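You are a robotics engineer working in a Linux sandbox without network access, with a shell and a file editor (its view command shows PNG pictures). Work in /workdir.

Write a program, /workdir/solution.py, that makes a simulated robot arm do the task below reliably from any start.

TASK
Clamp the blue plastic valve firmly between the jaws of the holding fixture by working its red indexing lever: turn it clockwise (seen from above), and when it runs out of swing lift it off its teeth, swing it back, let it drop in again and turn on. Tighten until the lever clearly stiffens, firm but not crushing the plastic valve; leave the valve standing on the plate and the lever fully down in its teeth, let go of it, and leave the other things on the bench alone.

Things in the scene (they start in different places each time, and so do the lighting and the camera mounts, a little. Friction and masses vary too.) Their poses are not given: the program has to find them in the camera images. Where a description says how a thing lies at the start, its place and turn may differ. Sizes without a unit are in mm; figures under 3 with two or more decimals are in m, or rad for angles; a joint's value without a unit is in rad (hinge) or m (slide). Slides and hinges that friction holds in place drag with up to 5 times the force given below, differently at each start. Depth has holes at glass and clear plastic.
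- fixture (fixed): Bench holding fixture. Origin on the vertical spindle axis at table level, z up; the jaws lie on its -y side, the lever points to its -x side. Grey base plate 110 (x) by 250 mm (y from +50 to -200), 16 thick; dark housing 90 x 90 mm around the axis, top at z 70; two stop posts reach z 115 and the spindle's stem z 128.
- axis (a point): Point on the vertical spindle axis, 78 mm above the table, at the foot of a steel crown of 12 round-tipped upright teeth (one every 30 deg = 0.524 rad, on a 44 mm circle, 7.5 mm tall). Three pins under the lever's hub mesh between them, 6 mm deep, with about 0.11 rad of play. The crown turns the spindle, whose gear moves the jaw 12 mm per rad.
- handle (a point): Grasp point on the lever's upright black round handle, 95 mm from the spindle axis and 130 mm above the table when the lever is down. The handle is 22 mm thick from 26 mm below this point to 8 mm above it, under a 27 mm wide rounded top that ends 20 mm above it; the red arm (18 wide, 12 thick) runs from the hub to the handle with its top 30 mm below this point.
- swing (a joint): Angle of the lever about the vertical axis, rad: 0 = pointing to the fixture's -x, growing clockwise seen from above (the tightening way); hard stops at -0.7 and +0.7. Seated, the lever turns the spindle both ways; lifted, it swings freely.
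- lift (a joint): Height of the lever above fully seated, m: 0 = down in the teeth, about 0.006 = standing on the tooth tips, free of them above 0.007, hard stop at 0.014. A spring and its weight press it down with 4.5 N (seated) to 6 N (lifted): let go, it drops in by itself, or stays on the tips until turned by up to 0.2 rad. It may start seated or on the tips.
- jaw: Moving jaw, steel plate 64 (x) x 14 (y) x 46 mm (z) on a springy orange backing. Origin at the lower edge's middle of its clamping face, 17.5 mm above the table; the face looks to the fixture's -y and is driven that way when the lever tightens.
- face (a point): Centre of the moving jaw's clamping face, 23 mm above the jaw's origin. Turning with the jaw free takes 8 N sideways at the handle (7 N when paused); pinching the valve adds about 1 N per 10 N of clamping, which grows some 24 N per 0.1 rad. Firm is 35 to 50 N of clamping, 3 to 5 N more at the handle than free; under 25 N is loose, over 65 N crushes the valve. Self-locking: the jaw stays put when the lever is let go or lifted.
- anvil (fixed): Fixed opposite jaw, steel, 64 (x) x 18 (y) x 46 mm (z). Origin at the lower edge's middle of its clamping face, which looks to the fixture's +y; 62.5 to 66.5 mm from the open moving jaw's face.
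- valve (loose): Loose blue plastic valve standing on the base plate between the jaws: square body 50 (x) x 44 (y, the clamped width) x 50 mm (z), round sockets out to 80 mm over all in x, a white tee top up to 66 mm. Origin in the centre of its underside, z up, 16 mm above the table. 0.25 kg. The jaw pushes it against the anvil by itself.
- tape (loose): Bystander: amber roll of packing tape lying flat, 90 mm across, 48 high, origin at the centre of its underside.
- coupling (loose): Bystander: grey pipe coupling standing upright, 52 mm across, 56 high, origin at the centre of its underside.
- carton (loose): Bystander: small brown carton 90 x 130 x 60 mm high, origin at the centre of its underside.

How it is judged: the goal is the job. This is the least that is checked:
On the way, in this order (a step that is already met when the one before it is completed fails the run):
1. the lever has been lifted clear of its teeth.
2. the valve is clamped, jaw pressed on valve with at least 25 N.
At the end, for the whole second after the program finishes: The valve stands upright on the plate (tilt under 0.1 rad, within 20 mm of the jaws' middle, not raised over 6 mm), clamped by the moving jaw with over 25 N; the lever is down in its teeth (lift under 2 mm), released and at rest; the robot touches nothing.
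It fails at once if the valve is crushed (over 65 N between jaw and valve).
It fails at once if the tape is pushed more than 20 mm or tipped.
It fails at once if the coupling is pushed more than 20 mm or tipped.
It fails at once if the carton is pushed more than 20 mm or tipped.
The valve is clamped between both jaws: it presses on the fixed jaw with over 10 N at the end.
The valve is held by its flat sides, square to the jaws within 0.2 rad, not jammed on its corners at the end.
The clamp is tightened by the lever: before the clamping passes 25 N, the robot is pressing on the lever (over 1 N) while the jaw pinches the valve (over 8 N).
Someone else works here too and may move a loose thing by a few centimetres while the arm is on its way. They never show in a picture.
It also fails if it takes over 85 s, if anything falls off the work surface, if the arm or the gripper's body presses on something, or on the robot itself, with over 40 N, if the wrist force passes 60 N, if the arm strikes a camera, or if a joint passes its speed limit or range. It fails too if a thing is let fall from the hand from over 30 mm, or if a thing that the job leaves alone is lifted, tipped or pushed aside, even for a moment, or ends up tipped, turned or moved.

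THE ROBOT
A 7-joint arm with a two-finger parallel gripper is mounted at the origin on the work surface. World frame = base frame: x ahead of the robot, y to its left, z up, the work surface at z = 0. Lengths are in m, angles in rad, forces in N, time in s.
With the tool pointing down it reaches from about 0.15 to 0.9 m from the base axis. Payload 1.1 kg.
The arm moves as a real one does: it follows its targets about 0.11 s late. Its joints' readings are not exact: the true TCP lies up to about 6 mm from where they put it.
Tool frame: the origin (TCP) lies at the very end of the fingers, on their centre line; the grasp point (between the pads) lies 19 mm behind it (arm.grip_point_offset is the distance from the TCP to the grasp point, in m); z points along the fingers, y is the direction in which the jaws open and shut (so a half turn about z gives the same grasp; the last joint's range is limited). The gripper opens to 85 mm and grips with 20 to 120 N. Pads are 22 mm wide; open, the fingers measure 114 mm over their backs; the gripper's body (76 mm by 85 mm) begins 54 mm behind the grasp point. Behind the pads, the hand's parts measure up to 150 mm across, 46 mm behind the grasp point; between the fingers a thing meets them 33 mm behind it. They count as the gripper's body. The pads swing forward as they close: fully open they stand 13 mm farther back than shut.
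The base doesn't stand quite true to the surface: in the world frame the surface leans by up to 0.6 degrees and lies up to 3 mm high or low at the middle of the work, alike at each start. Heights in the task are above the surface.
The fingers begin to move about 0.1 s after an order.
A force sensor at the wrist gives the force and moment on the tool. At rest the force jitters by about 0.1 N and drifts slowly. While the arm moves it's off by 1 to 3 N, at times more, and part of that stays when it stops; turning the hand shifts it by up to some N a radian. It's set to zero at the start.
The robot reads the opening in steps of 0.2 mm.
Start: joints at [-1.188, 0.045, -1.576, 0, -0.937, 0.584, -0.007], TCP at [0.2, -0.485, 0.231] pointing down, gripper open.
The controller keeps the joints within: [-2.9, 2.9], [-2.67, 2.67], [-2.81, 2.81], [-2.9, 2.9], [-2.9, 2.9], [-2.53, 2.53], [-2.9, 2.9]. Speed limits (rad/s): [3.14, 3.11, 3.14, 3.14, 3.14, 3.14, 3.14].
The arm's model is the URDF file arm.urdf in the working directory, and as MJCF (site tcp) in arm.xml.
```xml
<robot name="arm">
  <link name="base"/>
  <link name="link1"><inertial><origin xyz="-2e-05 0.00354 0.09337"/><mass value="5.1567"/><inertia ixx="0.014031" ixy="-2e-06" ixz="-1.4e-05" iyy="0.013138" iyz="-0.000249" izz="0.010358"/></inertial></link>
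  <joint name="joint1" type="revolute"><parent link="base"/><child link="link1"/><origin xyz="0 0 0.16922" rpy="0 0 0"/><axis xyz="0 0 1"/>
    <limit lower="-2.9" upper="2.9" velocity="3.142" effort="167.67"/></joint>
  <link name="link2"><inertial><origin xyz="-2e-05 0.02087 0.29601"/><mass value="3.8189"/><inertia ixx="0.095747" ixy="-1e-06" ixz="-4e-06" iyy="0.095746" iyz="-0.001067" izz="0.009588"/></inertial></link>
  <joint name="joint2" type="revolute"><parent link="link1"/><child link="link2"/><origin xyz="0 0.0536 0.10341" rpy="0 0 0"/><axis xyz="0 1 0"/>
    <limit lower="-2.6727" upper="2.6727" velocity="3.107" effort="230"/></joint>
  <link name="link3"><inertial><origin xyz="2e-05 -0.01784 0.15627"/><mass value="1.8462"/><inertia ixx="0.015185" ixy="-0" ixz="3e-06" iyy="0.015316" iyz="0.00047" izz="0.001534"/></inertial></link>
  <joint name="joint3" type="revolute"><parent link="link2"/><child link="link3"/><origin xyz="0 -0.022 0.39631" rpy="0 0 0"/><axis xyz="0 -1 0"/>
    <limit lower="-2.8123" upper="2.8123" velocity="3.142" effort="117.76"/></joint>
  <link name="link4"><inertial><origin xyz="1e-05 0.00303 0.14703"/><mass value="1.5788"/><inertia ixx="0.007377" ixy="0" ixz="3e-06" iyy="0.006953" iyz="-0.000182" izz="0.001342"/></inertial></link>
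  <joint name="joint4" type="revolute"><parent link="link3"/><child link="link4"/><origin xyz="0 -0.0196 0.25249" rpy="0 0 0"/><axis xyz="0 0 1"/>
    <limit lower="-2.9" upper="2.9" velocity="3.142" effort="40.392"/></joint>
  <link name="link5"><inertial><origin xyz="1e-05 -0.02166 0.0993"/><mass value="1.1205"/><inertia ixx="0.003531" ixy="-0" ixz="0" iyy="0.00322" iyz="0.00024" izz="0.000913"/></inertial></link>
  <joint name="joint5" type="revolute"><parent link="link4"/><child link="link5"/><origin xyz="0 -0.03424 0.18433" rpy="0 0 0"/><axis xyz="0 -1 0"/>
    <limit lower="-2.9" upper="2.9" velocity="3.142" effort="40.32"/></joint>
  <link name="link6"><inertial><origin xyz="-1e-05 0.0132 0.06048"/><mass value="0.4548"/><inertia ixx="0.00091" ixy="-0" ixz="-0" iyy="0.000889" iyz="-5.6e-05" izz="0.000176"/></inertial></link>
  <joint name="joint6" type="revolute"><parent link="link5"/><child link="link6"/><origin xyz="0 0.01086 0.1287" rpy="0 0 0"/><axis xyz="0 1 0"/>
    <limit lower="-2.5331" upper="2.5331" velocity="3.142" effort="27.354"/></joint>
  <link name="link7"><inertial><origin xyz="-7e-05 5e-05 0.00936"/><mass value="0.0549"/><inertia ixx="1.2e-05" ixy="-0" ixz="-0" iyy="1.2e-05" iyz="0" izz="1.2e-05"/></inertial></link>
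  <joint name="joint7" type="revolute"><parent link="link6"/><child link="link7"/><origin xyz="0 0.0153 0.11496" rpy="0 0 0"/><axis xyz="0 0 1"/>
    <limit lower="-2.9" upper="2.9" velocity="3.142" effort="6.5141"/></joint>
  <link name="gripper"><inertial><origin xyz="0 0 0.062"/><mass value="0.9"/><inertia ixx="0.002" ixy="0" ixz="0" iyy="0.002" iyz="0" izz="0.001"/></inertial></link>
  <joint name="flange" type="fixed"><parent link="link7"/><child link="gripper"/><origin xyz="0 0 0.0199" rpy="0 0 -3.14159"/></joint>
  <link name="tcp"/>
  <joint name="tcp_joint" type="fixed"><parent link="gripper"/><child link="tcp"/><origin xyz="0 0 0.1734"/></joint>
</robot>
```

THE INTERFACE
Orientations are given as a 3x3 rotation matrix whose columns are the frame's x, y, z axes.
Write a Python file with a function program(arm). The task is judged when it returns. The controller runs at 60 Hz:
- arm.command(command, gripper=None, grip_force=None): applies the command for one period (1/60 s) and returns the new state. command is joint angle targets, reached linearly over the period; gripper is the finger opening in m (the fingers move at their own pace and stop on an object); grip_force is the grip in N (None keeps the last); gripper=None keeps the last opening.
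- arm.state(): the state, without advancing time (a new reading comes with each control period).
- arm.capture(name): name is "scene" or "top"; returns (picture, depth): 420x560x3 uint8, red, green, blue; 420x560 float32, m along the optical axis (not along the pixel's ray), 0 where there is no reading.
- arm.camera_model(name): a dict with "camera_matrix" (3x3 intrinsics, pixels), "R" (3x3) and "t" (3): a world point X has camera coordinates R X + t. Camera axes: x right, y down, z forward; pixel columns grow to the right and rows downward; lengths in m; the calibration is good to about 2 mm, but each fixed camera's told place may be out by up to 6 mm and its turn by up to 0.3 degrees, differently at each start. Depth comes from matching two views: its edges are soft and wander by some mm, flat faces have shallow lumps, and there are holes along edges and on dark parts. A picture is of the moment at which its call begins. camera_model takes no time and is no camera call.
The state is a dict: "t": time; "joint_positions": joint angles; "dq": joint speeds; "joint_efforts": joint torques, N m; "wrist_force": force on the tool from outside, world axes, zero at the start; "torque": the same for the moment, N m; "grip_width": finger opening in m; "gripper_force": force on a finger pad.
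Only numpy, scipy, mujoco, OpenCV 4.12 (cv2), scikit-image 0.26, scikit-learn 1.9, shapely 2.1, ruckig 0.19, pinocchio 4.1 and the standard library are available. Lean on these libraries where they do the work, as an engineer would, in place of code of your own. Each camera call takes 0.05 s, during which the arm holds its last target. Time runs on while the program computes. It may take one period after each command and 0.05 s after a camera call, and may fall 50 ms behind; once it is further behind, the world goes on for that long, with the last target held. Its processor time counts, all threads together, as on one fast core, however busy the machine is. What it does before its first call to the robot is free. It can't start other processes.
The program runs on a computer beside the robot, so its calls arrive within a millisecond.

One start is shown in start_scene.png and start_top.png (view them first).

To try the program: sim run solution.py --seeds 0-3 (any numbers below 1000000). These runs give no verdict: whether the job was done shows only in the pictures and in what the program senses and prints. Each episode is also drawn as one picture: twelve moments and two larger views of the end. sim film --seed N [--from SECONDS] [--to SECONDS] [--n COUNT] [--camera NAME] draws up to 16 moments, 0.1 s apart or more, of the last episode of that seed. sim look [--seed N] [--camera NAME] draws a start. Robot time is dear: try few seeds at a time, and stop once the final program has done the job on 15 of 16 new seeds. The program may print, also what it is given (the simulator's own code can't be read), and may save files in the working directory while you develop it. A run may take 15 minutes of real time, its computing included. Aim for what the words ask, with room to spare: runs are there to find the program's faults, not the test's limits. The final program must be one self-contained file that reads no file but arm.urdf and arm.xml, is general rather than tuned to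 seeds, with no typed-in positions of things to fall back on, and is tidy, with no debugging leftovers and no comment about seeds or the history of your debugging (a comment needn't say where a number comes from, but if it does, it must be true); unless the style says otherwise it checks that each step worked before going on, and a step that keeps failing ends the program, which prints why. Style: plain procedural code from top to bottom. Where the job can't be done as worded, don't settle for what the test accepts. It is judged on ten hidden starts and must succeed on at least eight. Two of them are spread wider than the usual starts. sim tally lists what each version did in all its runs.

View /workdir/start_scene.png

View /workdir/start_top.png

```bash
cd /workdir; ls -la; cat arm.xml; sim --help; nproc
```

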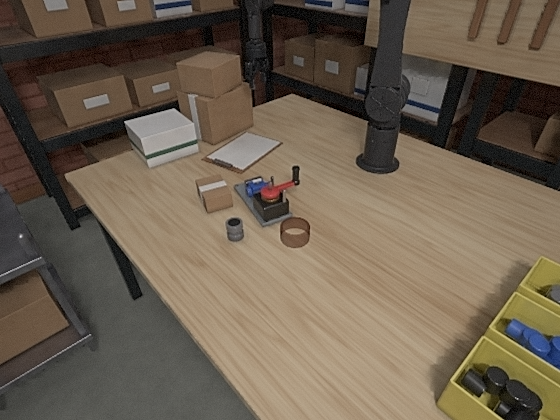

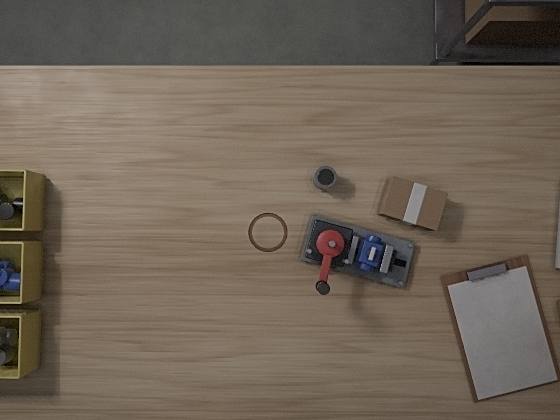

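```text
total 672
drwxr-xr-x  3 agent agent   4096 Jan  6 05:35 .
drwxr-xr-x 23 root  root    4096 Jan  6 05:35 ..
-rw-r--r--  1 agent agent   3468 Jan  1  1970 arm.urdf
-rw-r--r--  1 agent agent   2405 Jan  1  1970 arm.xml
drwxr-xr-x  2 agent agent   4096 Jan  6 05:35 pics
-rw-r--r--  1 agent agent 370065 Jan  1  1970 start_scene.png
-rw-r--r--  1 agent agent 292333 Jan  1  1970 start_top.png
<mujoco model="arm">
  <compiler angle="radian" eulerseq="XYZ"/>
  <worldbody>
    <body name="link1" pos="0 0 0.16922" euler="0 0 0">
      <joint name="joint1" axis="0 0 1" range="-2.9 2.9" armature="4.3"/>
      <inertial pos="-2e-05 0.00354 0.09337" mass="5.1567" fullinertia="0.014031 0.013138 0.010358 -2e-06 -1.4e-05 -0.000249"/>
      <body name="link2" pos="0 0.0536 0.10341" euler="0 0 0">
        <joint name="joint2" axis="0 1 0" range="-2.6727 2.6727" armature="7.18"/>
        <inertial pos="-2e-05 0.02087 0.29601" mass="3.8189" fullinertia="0.095747 0.095746 0.009588 -1e-06 -4e-06 -0.001067"/>
        <body name="link3" pos="0 -0.022 0.39631" euler="0 0 0">
          <joint name="joint3" axis="0 -1 0" range="-2.8123 2.8123" armature="2.51"/>
          <inertial pos="2e-05 -0.01784 0.15627" mass="1.8462" fullinertia="0.015185 0.015316 0.001534 -0 3e-06 0.00047"/>
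          <body name="link4" pos="0 -0.0196 0.25249" euler="0 0 0">
            <joint name="joint4" axis="0 0 1" range="-2.9 2.9" armature="0.595"/>
            <inertial pos="1e-05 0.00303 0.14703" mass="1.5788" fullinertia="0.007377 0.006953 0.001342 0 3e-06 -0.000182"/>
            <body name="link5" pos="0 -0.03424 0.18433" euler="0 0 0">
              <joint name="joint5" axis="0 -1 0" range="-2.9 2.9" armature="0.262"/>
              <inertial pos="1e-05 -0.02166 0.0993" mass="1.1205" fullinertia="0.003531 0.00322 0.000913 -0 0 0.00024"/>
              <body name="link6" pos="0 0.01086 0.1287" euler="0 0 0">
                <joint name="joint6" axis="0 1 0" range="-2.5331 2.5331" armature="0.147"/>
                <inertial pos="-1e-05 0.0132 0.06048" mass="0.4548" fullinertia="0.00091 0.000889 0.000176 -0 -0 -5.6e-05"/>
                <body name="link7" pos="0 0.0153 0.11496" euler="0 0 0">
                  <joint name="joint7" axis="0 0 1" range="-2.9 2.9" armature="0.0121"/>
                  <inertial pos="-7e-05 5e-05 0.00936" mass="0.0549" fullinertia="1.2e-05 1.2e-05 1.2e-05 -0 -0 0"/>
                  <body name="gripper" pos="0 0 0.0199" euler="0 0 -3.14159">
                    <inertial pos="0 0 0.062" mass="0.9" diaginertia="0.002 0.002 0.001"/>
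                    <site name="tcp" pos="0 0 0.1734"/>
                  </body>
                </body>
              </body>
            </body>
          </body>
        </body>
      </body>
    </body>
  </worldbody>
</mujoco>usage: sim [-h] {run,look,film,tally} ...

positional arguments:
  {run,look,film,tally}

options:
  -h, --help            show this help message and exit
4
```

```bash
cd /workdir; sim run --help; sim look --help; sim film --help; mkdir -p data; cat > grab.py <<'E'
import numpy as np, pickle, time, os
def program(arm):
    d={}
    for n in ("top","scene"):
        d[n]=[arm.capture(n) for i in range(3)]
        d[n+"_m"]=arm.camera_model(n)
    d["s"]=arm.state()
    i=len(os.listdir("data"))
    name="data/%d_%d.pkl"%(i,int(d["top"][0][0].sum())%100000)
    pickle.dump(d,open(name,"wb"))
    print(name,d["top_m"],d["scene_m"],d["s"],arm.grip_point_offset, dir(arm))
E
sim run grab.py --seeds 0-7; ls data pics
```

```text
usage: sim run [-h] [--seeds SEEDS] [--film] program

positional arguments:
  program

options:
  -h, --help     show this help message and exit
  --seeds SEEDS
  --film
usage: sim look [-h] [--seed SEED] [--camera CAMERA]

options:
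  -h, --help       show this help message and exit
  --seed SEED
  --camera CAMERA
usage: sim film [-h] [--seed SEED] [--from START] [--to STOP] [--n N]
                [--camera CAMERA]

options:
  -h, --help       show this help message and exit
  --seed SEED
  --from START
  --to STOP
  --n N
  --camera CAMERA
seed 0: ran (1.6 s)
  peaks (forces smoothed over 0.04 s; joint_speed as a share of its limit): {'wrist_N': 0.06, 'joint_speed': 0.0}
  printed:
    data/3_67359.pkl {'camera_matrix': array([[525.88646888,   0.        , 268.61865376],
           [  0.        , 525.88646888, 203.36532922],
           [  0.        ,   0.        ,   1.        ]]), 'R': array([[ 0.01112578, -0.99989661,  0.00911006],
           [-0.9981133 , -0.01165518, -0.06028273],
           [ 0.06038267, -0.00842218, -0.99813977]]), 't': array([0.06362619, 0.60607478, 1.22556833])} {'camera_matrix': array([[351.6200053 ,   0.        , 278.74325468],
           [  0.        , 351.6200053 , 212.874585  ],
           [  0.        ,   0.        ,   1.        ]]), 'R': array([[-0.73248965,  0.68077652,  0.00149838],
           [ 0.42904294,  0.46334052, -0.7753952 ],
           [-0.52856511, -0.56732609, -0.63147449]]), 't': array([ 0.38707007, -0.20848942,  1.39827716])} {'t': 0.3, 'joint_positions': array([-1.18750345e+00,  4.52043661e-02, -1.57591654e+00,  7.53039431e-05,
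           -9.36931943e-01,  5.84398380e-01, -7.50264439e-03]), 'dq': array([ 0.00119421, -0.00391169,  0.00164708,  0.00165079,  0.000232  ,
           -0.00039477,  0.00220687]), 'joint_efforts': array([ 1.40661352e-01, -3.17421358e+01,  2.68956645e+01, -6.46981386e-01,
            1.53389257e+00,  1.18844849e-03, -2.70149302e-03]), 'wrist_force': array([-0.16429374, -0.05891976,  0.02305205]), 'torque': array([-0.00107534, -0.00113361,  0.0006908 ]), 'gripper_force': 0.0, 'grip_width': 0.08534399999999999} 0.0187 ['PlanningError', '__class__', '__delattr__', '__dict__', '__dir__', '__doc__', '__eq__', '__format__', '__ge__', '__getattribute__', '__getstate__', '__gt__', '__hash__', '__init__', '__init_subclass__', '__le__', '__lt__', '__module__', '__ne__', '__new__', '__reduce__', '__reduce_ex__', '__repr__', '__setattr__', '__sizeof__', '__str__', '__subclasshook__', '__weakref__', 'camera_model', 'capture', 'command', 'grip_point_offset', 'state']
seed 1: ran (1.6 s)
  peaks (forces smoothed over 0.04 s; joint_speed as a share of its limit): {'wrist_N': 0.06, 'joint_speed': 0.0}
  printed:
    data/0_35171.pkl {'camera_matrix': array([[525.88646888,   0.        , 268.61865376],
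           [  0.        , 525.88646888, 203.36532922],
           [  0.        ,   0.        ,   1.        ]]), 'R': array([[ 0.01436694, -0.99928214,  0.03505418],
           [-0.9979155 , -0.01653553, -0.06237974],
           [ 0.0629146 , -0.03408491, -0.9974367 ]]), 't': array([0.05031531, 0.6075358 , 1.20788561])} {'camera_matrix': array([[351.6200053 ,   0.        , 278.74325468],
           [  0.        , 351.6200053 , 212.874585  ],
           [  0.        ,   0.        ,   1.        ]]), 'R': array([[-0.7589463 ,  0.65076866, -0.02237538],
           [ 0.43132002,  0.47668162, -0.76598803],
           [-0.48781507, -0.59099474, -0.64246531]]), 't': array([ 0.42696695, -0.22902275,  1.3804012 ])} {'t': 0.3, 'joint_positions': array([-1.18750556e+00,  4.51965498e-02, -1.57591554e+00,  7.17101737e-05,
           -9.36933865e-01,  5.84399195e-01, -7.49499744e-03]), 'dq': array([-1.29166514e-03,  2.66106628e-04,  2.69184031e-03, -6.94111744e-05,
            8.48608904e-04,  2.16090766e-03, -1.26369134e-03]), 'joint_efforts': array([ 1.45130361e-01, -3.17450352e+01,  2.68988795e+01, -6.51358803e-01,
            1.53421768e+00,  2.02368892e-03, -2.49296497e-04]), 'wrist_force': array([-0.07881102,  0.0471954 ,  0.02787588]), 'torque': array([-0.00059969, -0.0063314 ,  0.00725866]), 'gripper_force': 0.0, 'grip_width': 0.08534399999999999} 0.0187 ['PlanningError', '__class__', '__delattr__', '__dict__', '__dir__', '__doc__', '__eq__', '__format__', '__ge__', '__getattribute__', '__getstate__', '__gt__', '__hash__', '__init__', '__init_subclass__', '__le__', '__lt__', '__module__', '__ne__', '__new__', '__reduce__', '__reduce_ex__', '__repr__', '__setattr__', '__sizeof__', '__str__', '__subclasshook__', '__weakref__', 'camera_model', 'capture', 'command', 'grip_point_offset', 'state']
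seed 2: ran (1.6 s)
  peaks (forces smoothed over 0.04 s; joint_speed as a share of its limit): {'wrist_N': 0.06, 'joint_speed': 0.0}
  printed:
    data/1_72791.pkl {'camera_matrix': array([[525.88646888,   0.        , 268.61865376],
           [  0.        , 525.88646888, 203.36532922],
           [  0.        ,   0.        ,   1.        ]]), 'R': array([[ 0.00233733, -0.99978441, -0.0206317 ],
           [-0.99845404, -0.00118745, -0.05557079],
           [ 0.05553431,  0.02072969, -0.99824156]]), 't': array([0.09723714, 0.59568985, 1.20948263])} {'camera_matrix': array([[351.6200053 ,   0.        , 278.74325468],
           [  0.        , 351.6200053 , 212.874585  ],
           [  0.        ,   0.        ,   1.        ]]), 'R': array([[-0.76780882,  0.64059817,  0.01017815],
           [ 0.39530835,  0.48619142, -0.77932613],
           [-0.50418342, -0.59434997, -0.62653587]]), 't': array([ 0.40743933, -0.18876024,  1.38266158])} {'t': 0.3, 'joint_positions': array([-1.18750714e+00,  4.52020701e-02, -1.57591435e+00,  7.44019845e-05,
           -9.36930609e-01,  5.84394573e-01, -7.49755073e-03]), 'dq': array([ 2.86250156e-04,  1.50501307e-04,  4.18036771e-03,  8.99926868e-05,
            1.09474011e-04,  9.58112353e-04, -6.17321030e-04]), 'joint_efforts': array([ 1.44976716e-01, -3.17428805e+01,  2.68941749e+01, -6.54107782e-01,
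            1.54181286e+00,  2.21155658e-03, -1.46911327e-03]), 'wrist_force': array([ 0.02133755, -0.13064925, -0.06822067]), 'torque': array([ 0.00356174,  0.00177543, -0.00154379]), 'gripper_force': 0.0, 'grip_width': 0.08534399999999999} 0.0187 ['PlanningError', '__class__', '__delattr__', '__dict__', '__dir__', '__doc__', '__eq__', '__format__', '__ge__', '__getattribute__', '__getstate__', '__gt__', '__hash__', '__init__', '__init_subclass__', '__le__', '__lt__', '__module__', '__ne__', '__new__', '__reduce__', '__reduce_ex__', '__repr__', '__setattr__', '__sizeof__', '__str__', '__subclasshook__', '__weakref__', 'camera_model', 'capture', 'command', 'grip_point_offset', 'state']
seed 3: ran (1.6 s)
  peaks (forces smoothed over 0.04 s; joint_speed as a share of its limit): {'wrist_N': 0.06, 'joint_speed': 0.0}
  printed:
    data/2_69604.pkl {'camera_matrix': array([[525.88646888,   0.        , 268.61865376],
           [  0.        , 525.88646888, 203.36532922],
           [  0.        ,   0.        ,   1.        ]]), 'R': array([[ 0.01494921, -0.99987854,  0.00440725],
           [-0.99968507, -0.01503489, -0.02009262],
           [ 0.02015644, -0.00410549, -0.99978841]]), 't': array([0.05572553, 0.58282554, 1.26416874])} {'camera_matrix': array([[351.6200053 ,   0.        , 278.74325468],
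           [  0.        , 351.6200053 , 212.874585  ],
           [  0.        ,   0.        ,   1.        ]]), 'R': array([[-0.76420273,  0.64490968, -0.00925708],
           [ 0.3976777 ,  0.45984188, -0.79397601],
           [-0.50778602, -0.61043996, -0.60787861]]), 't': array([ 0.42774656, -0.16980805,  1.3926404 ])} {'t': 0.3, 'joint_positions': array([-1.18750506e+00,  4.52069266e-02, -1.57591959e+00,  7.28378720e-05,
           -9.36929008e-01,  5.84398099e-01, -7.50088612e-03]), 'dq': array([ 0.00080201,  0.00121142,  0.00024301, -0.00207297, -0.00311235,
           -0.0023056 , -0.0006738 ]), 'joint_efforts': array([ 1.43764959e-01, -3.17436728e+01,  2.68858822e+01, -6.51009446e-01,
            1.53917966e+00,  6.05908792e-03,  2.44748234e-03]), 'wrist_force': array([-0.13446222,  0.17458477, -0.11500158]), 'torque': array([ 0.00836102, -0.00014694, -0.00577096]), 'gripper_force': 0.0, 'grip_width': 0.08534399999999999} 0.0187 ['PlanningError', '__class__', '__delattr__', '__dict__', '__dir__', '__doc__', '__eq__', '__format__', '__ge__', '__getattribute__', '__getstate__', '__gt__', '__hash__', '__init__', '__init_subclass__', '__le__', '__lt__', '__module__', '__ne__', '__new__', '__reduce__', '__reduce_ex__', '__repr__', '__setattr__', '__sizeof__', '__str__', '__subclasshook__', '__weakref__', 'camera_model', 'capture', 'command', 'grip_point_offset', 'state']
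seed 4: ran (1.6 s)
  peaks (forces smoothed over 0.04 s; joint_speed as a share of its limit): {'wrist_N': 0.06, 'joint_speed': 0.0}
  printed:
    data/4_95816.pkl {'camera_matrix': array([[525.88646888,   0.        , 268.61865376],
           [  0.        , 525.88646888, 203.36532922],
           [  0.        ,   0.        ,   1.        ]]), 'R': array([[-0.02731906, -0.99959354,  0.00814987],
           [-0.99789732,  0.02679151, -0.05901833],
           [ 0.05877599, -0.00974506, -0.99822363]]), 't': array([0.07714897, 0.61784219, 1.23133216])} {'camera_matrix': array([[351.6200053 ,   0.        , 278.74325468],
           [  0.        , 351.6200053 , 212.874585  ],
           [  0.        ,   0.        ,   1.        ]]), 'R': array([[-0.73215497,  0.68102479,  0.0124236 ],
           [ 0.39386466,  0.43817539, -0.80800554],
           [-0.55571551, -0.58669205, -0.58904389]]), 't': array([ 0.37704392, -0.15112892,  1.42067228])} {'t': 0.3, 'joint_positions': array([-1.18750878e+00,  4.52040331e-02, -1.57591658e+00,  7.25922004e-05,
           -9.36930985e-01,  5.84398089e-01, -7.49995101e-03]), 'dq': array([ 7.91763483e-04,  3.12296631e-03,  2.57172496e-03, -6.74751604e-05,
            1.08030150e-03, -1.00489273e-03,  1.11589010e-03]), 'joint_efforts': array([ 1.45932831e-01, -3.17437180e+01,  2.68924261e+01, -6.51294626e-01,
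            1.53177475e+00,  5.31267375e-03,  1.40647176e-03]), 'wrist_force': array([ 0.1862585 , -0.28348789,  0.15935211]), 'torque': array([-0.00151939, -0.00335198,  0.00381397]), 'gripper_force': 0.0, 'grip_width': 0.08534399999999999} 0.0187 ['PlanningError', '__class__', '__delattr__', '__dict__', '__dir__', '__doc__', '__eq__', '__format__', '__ge__', '__getattribute__', '__getstate__', '__gt__', '__hash__', '__init__', '__init_subclass__', '__le__', '__lt__', '__module__', '__ne__', '__new__', '__reduce__', '__reduce_ex__', '__repr__', '__setattr__', '__sizeof__', '__str__', '__subclasshook__', '__weakref__', 'camera_model', 'capture', 'command', 'grip_point_offset', 'state']
seed 5: ran (1.6 s)
  peaks (forces smoothed over 0.04 s; joint_speed as a share of its limit): {'wrist_N': 0.06, 'joint_speed': 0.0}
  printed:
    data/5_39695.pkl {'camera_matrix': array([[525.88646888,   0.        , 268.61865376],
           [  0.        , 525.88646888, 203.36532922],
           [  0.        ,   0.        ,   1.        ]]), 'R': array([[-0.0068961 , -0.99984601,  0.01613678],
           [-0.99870778,  0.00607391, -0.05045665],
           [ 0.05035087, -0.01646388, -0.99859588]]), 't': array([0.06400077, 0.59646965, 1.24528482])} {'camera_matrix': array([[351.6200053 ,   0.        , 278.74325468],
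           [  0.        , 351.6200053 , 212.874585  ],
           [  0.        ,   0.        ,   1.        ]]), 'R': array([[-0.75397252,  0.65688089, -0.00573997],
           [ 0.40141334,  0.45379316, -0.7955747 ],
           [-0.51999305, -0.60214556, -0.60582832]]), 't': array([ 0.4264038 , -0.1746307 ,  1.40891965])} {'t': 0.3, 'joint_positions': array([-1.18750477e+00,  4.51990824e-02, -1.57591474e+00,  6.78054395e-05,
           -9.36931342e-01,  5.84403704e-01, -7.49805107e-03]), 'dq': array([ 1.25269275e-04,  9.82286174e-05,  2.92486017e-03,  9.19513906e-04,
           -5.97622185e-05,  1.39374202e-03,  2.48118870e-03]), 'joint_efforts': array([ 1.51570046e-01, -3.17421838e+01,  2.68928004e+01, -6.51729409e-01,
            1.53394075e+00, -1.69346708e-03, -6.83573907e-05]), 'wrist_force': array([-0.03722333, -0.07837562,  0.023115  ]), 'torque': array([-0.00933893,  0.005708  ,  0.00383182]), 'gripper_force': 0.0, 'grip_width': 0.08534399999999999} 0.0187 ['PlanningError', '__class__', '__delattr__', '__dict__', '__dir__', '__doc__', '__eq__', '__format__', '__ge__', '__getattribute__', '__getstate__', '__gt__', '__hash__', '__init__', '__init_subclass__', '__le__', '__lt__', '__module__', '__ne__', '__new__', '__reduce__', '__reduce_ex__', '__repr__', '__setattr__', '__sizeof__', '__str__', '__subclasshook__', '__weakref__', 'camera_model', 'capture', 'command', 'grip_point_offset', 'state']
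seed 6: ran (1.6 s)
  peaks (forces smoothed over 0.04 s; joint_speed as a share of its limit): {'wrist_N': 0.06, 'joint_speed': 0.0}
  printed:
    data/7_13902.pkl {'camera_matrix': array([[525.88646888,   0.        , 268.61865376],
           [  0.        , 525.88646888, 203.36532922],
           [  0.        ,   0.        ,   1.        ]]), 'R': array([[ 0.01851328, -0.99957316,  0.02259996],
           [-0.99682422, -0.02020394, -0.07702782],
           [ 0.07745155, -0.02110215, -0.99677277]]), 't': array([0.04766296, 0.62071737, 1.19640763])} {'camera_matrix': array([[351.6200053 ,   0.        , 278.74325468],
           [  0.        , 351.6200053 , 212.874585  ],
           [  0.        ,   0.        ,   1.        ]]), 'R': array([[-0.74537461,  0.66662269,  0.00555647],
           [ 0.41276706,  0.4680426 , -0.78138305],
           [-0.52348834, -0.58012956, -0.62402697]]), 't': array([ 0.3901794 , -0.19932852,  1.41552878])} {'t': 0.3, 'joint_positions': array([-1.18750171e+00,  4.52034293e-02, -1.57591490e+00,  6.98333078e-05,
           -9.36930810e-01,  5.84397445e-01, -7.50000469e-03]), 'dq': array([ 0.00099979, -0.00105642,  0.00093146, -0.00010966,  0.00138815,
           -0.00226479,  0.00130609]), 'joint_efforts': array([ 1.43527341e-01, -3.17435963e+01,  2.68975354e+01, -6.52696702e-01,
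            1.53258054e+00,  1.53528225e-04, -1.40210917e-03]), 'wrist_force': array([-0.20677699, -0.26363294,  0.07220603]), 'torque': array([ 0.00013435, -0.0052769 ,  0.00248279]), 'gripper_force': 0.0, 'grip_width': 0.08534399999999999} 0.0187 ['PlanningError', '__class__', '__delattr__', '__dict__', '__dir__', '__doc__', '__eq__', '__format__', '__ge__', '__getattribute__', '__getstate__', '__gt__', '__hash__', '__init__', '__init_subclass__', '__le__', '__lt__', '__module__', '__ne__', '__new__', '__reduce__', '__reduce_ex__', '__repr__', '__setattr__', '__sizeof__', '__str__', '__subclasshook__', '__weakref__', 'camera_model', 'capture', 'command', 'grip_point_offset', 'state']
seed 7: ran (1.6 s)
  peaks (forces smoothed over 0.04 s; joint_speed as a share of its limit): {'wrist_N': 0.06, 'joint_speed': 0.0}
  printed:
    data/6_79513.pkl {'camera_matrix': array([[525.88646888,   0.        , 268.61865376],
           [  0.        , 525.88646888, 203.36532922],
           [  0.        ,   0.        ,   1.        ]]), 'R': array([[ 0.02984694, -0.99954538, -0.00426509],
           [-0.99669105, -0.02943842, -0.07576491],
           [ 0.07560491,  0.00651232, -0.99711659]]), 't': array([0.07072643, 0.60978233, 1.20660923])} {'camera_matrix': array([[351.6200053 ,   0.        , 278.74325468],
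           [  0.        , 351.6200053 , 212.874585  ],
           [  0.        ,   0.        ,   1.        ]]), 'R': array([[-0.74675812,  0.66464636, -0.02444423],
           [ 0.43016695,  0.45462702, -0.77991709],
           [-0.50725605, -0.59292452, -0.62540532]]), 't': array([ 0.40843634, -0.21250442,  1.3617682 ])} {'t': 0.3, 'joint_positions': array([-1.18750085e+00,  4.52030404e-02, -1.57591866e+00,  7.43394410e-05,
           -9.36928292e-01,  5.84397941e-01, -7.49429063e-03]), 'dq': array([ 0.00021185, -0.00201118,  0.00168367,  0.00163661, -0.00299234,
           -0.00537581, -0.0003838 ]), 'joint_efforts': array([ 1.43657453e-01, -3.17418070e+01,  2.68951995e+01, -6.57847449e-01,
            1.54086150e+00, -1.23165878e-03, -1.64968113e-03]), 'wrist_force': array([ 0.00539761, -0.14167154,  0.20792216]), 'torque': array([-2.98644775e-05,  1.44423117e-03,  3.65716745e-03]), 'gripper_force': 0.0, 'grip_width': 0.08534399999999999} 0.0187 ['PlanningError', '__class__', '__delattr__', '__dict__', '__dir__', '__doc__', '__eq__', '__format__', '__ge__', '__getattribute__', '__getstate__', '__gt__', '__hash__', '__init__', '__init_subclass__', '__le__', '__lt__', '__module__', '__ne__', '__new__', '__reduce__', '__reduce_ex__', '__repr__', '__setattr__', '__sizeof__', '__str__', '__subclasshook__', '__weakref__', 'camera_model', 'capture', 'command', 'grip_point_offset', 'state']
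8 run
data:
0_35171.pkl
1_72791.pkl
2_69604.pkl
3_67359.pkl
4_95816.pkl
5_39695.pkl
6_79513.pkl
7_13902.pkl

pics:
```

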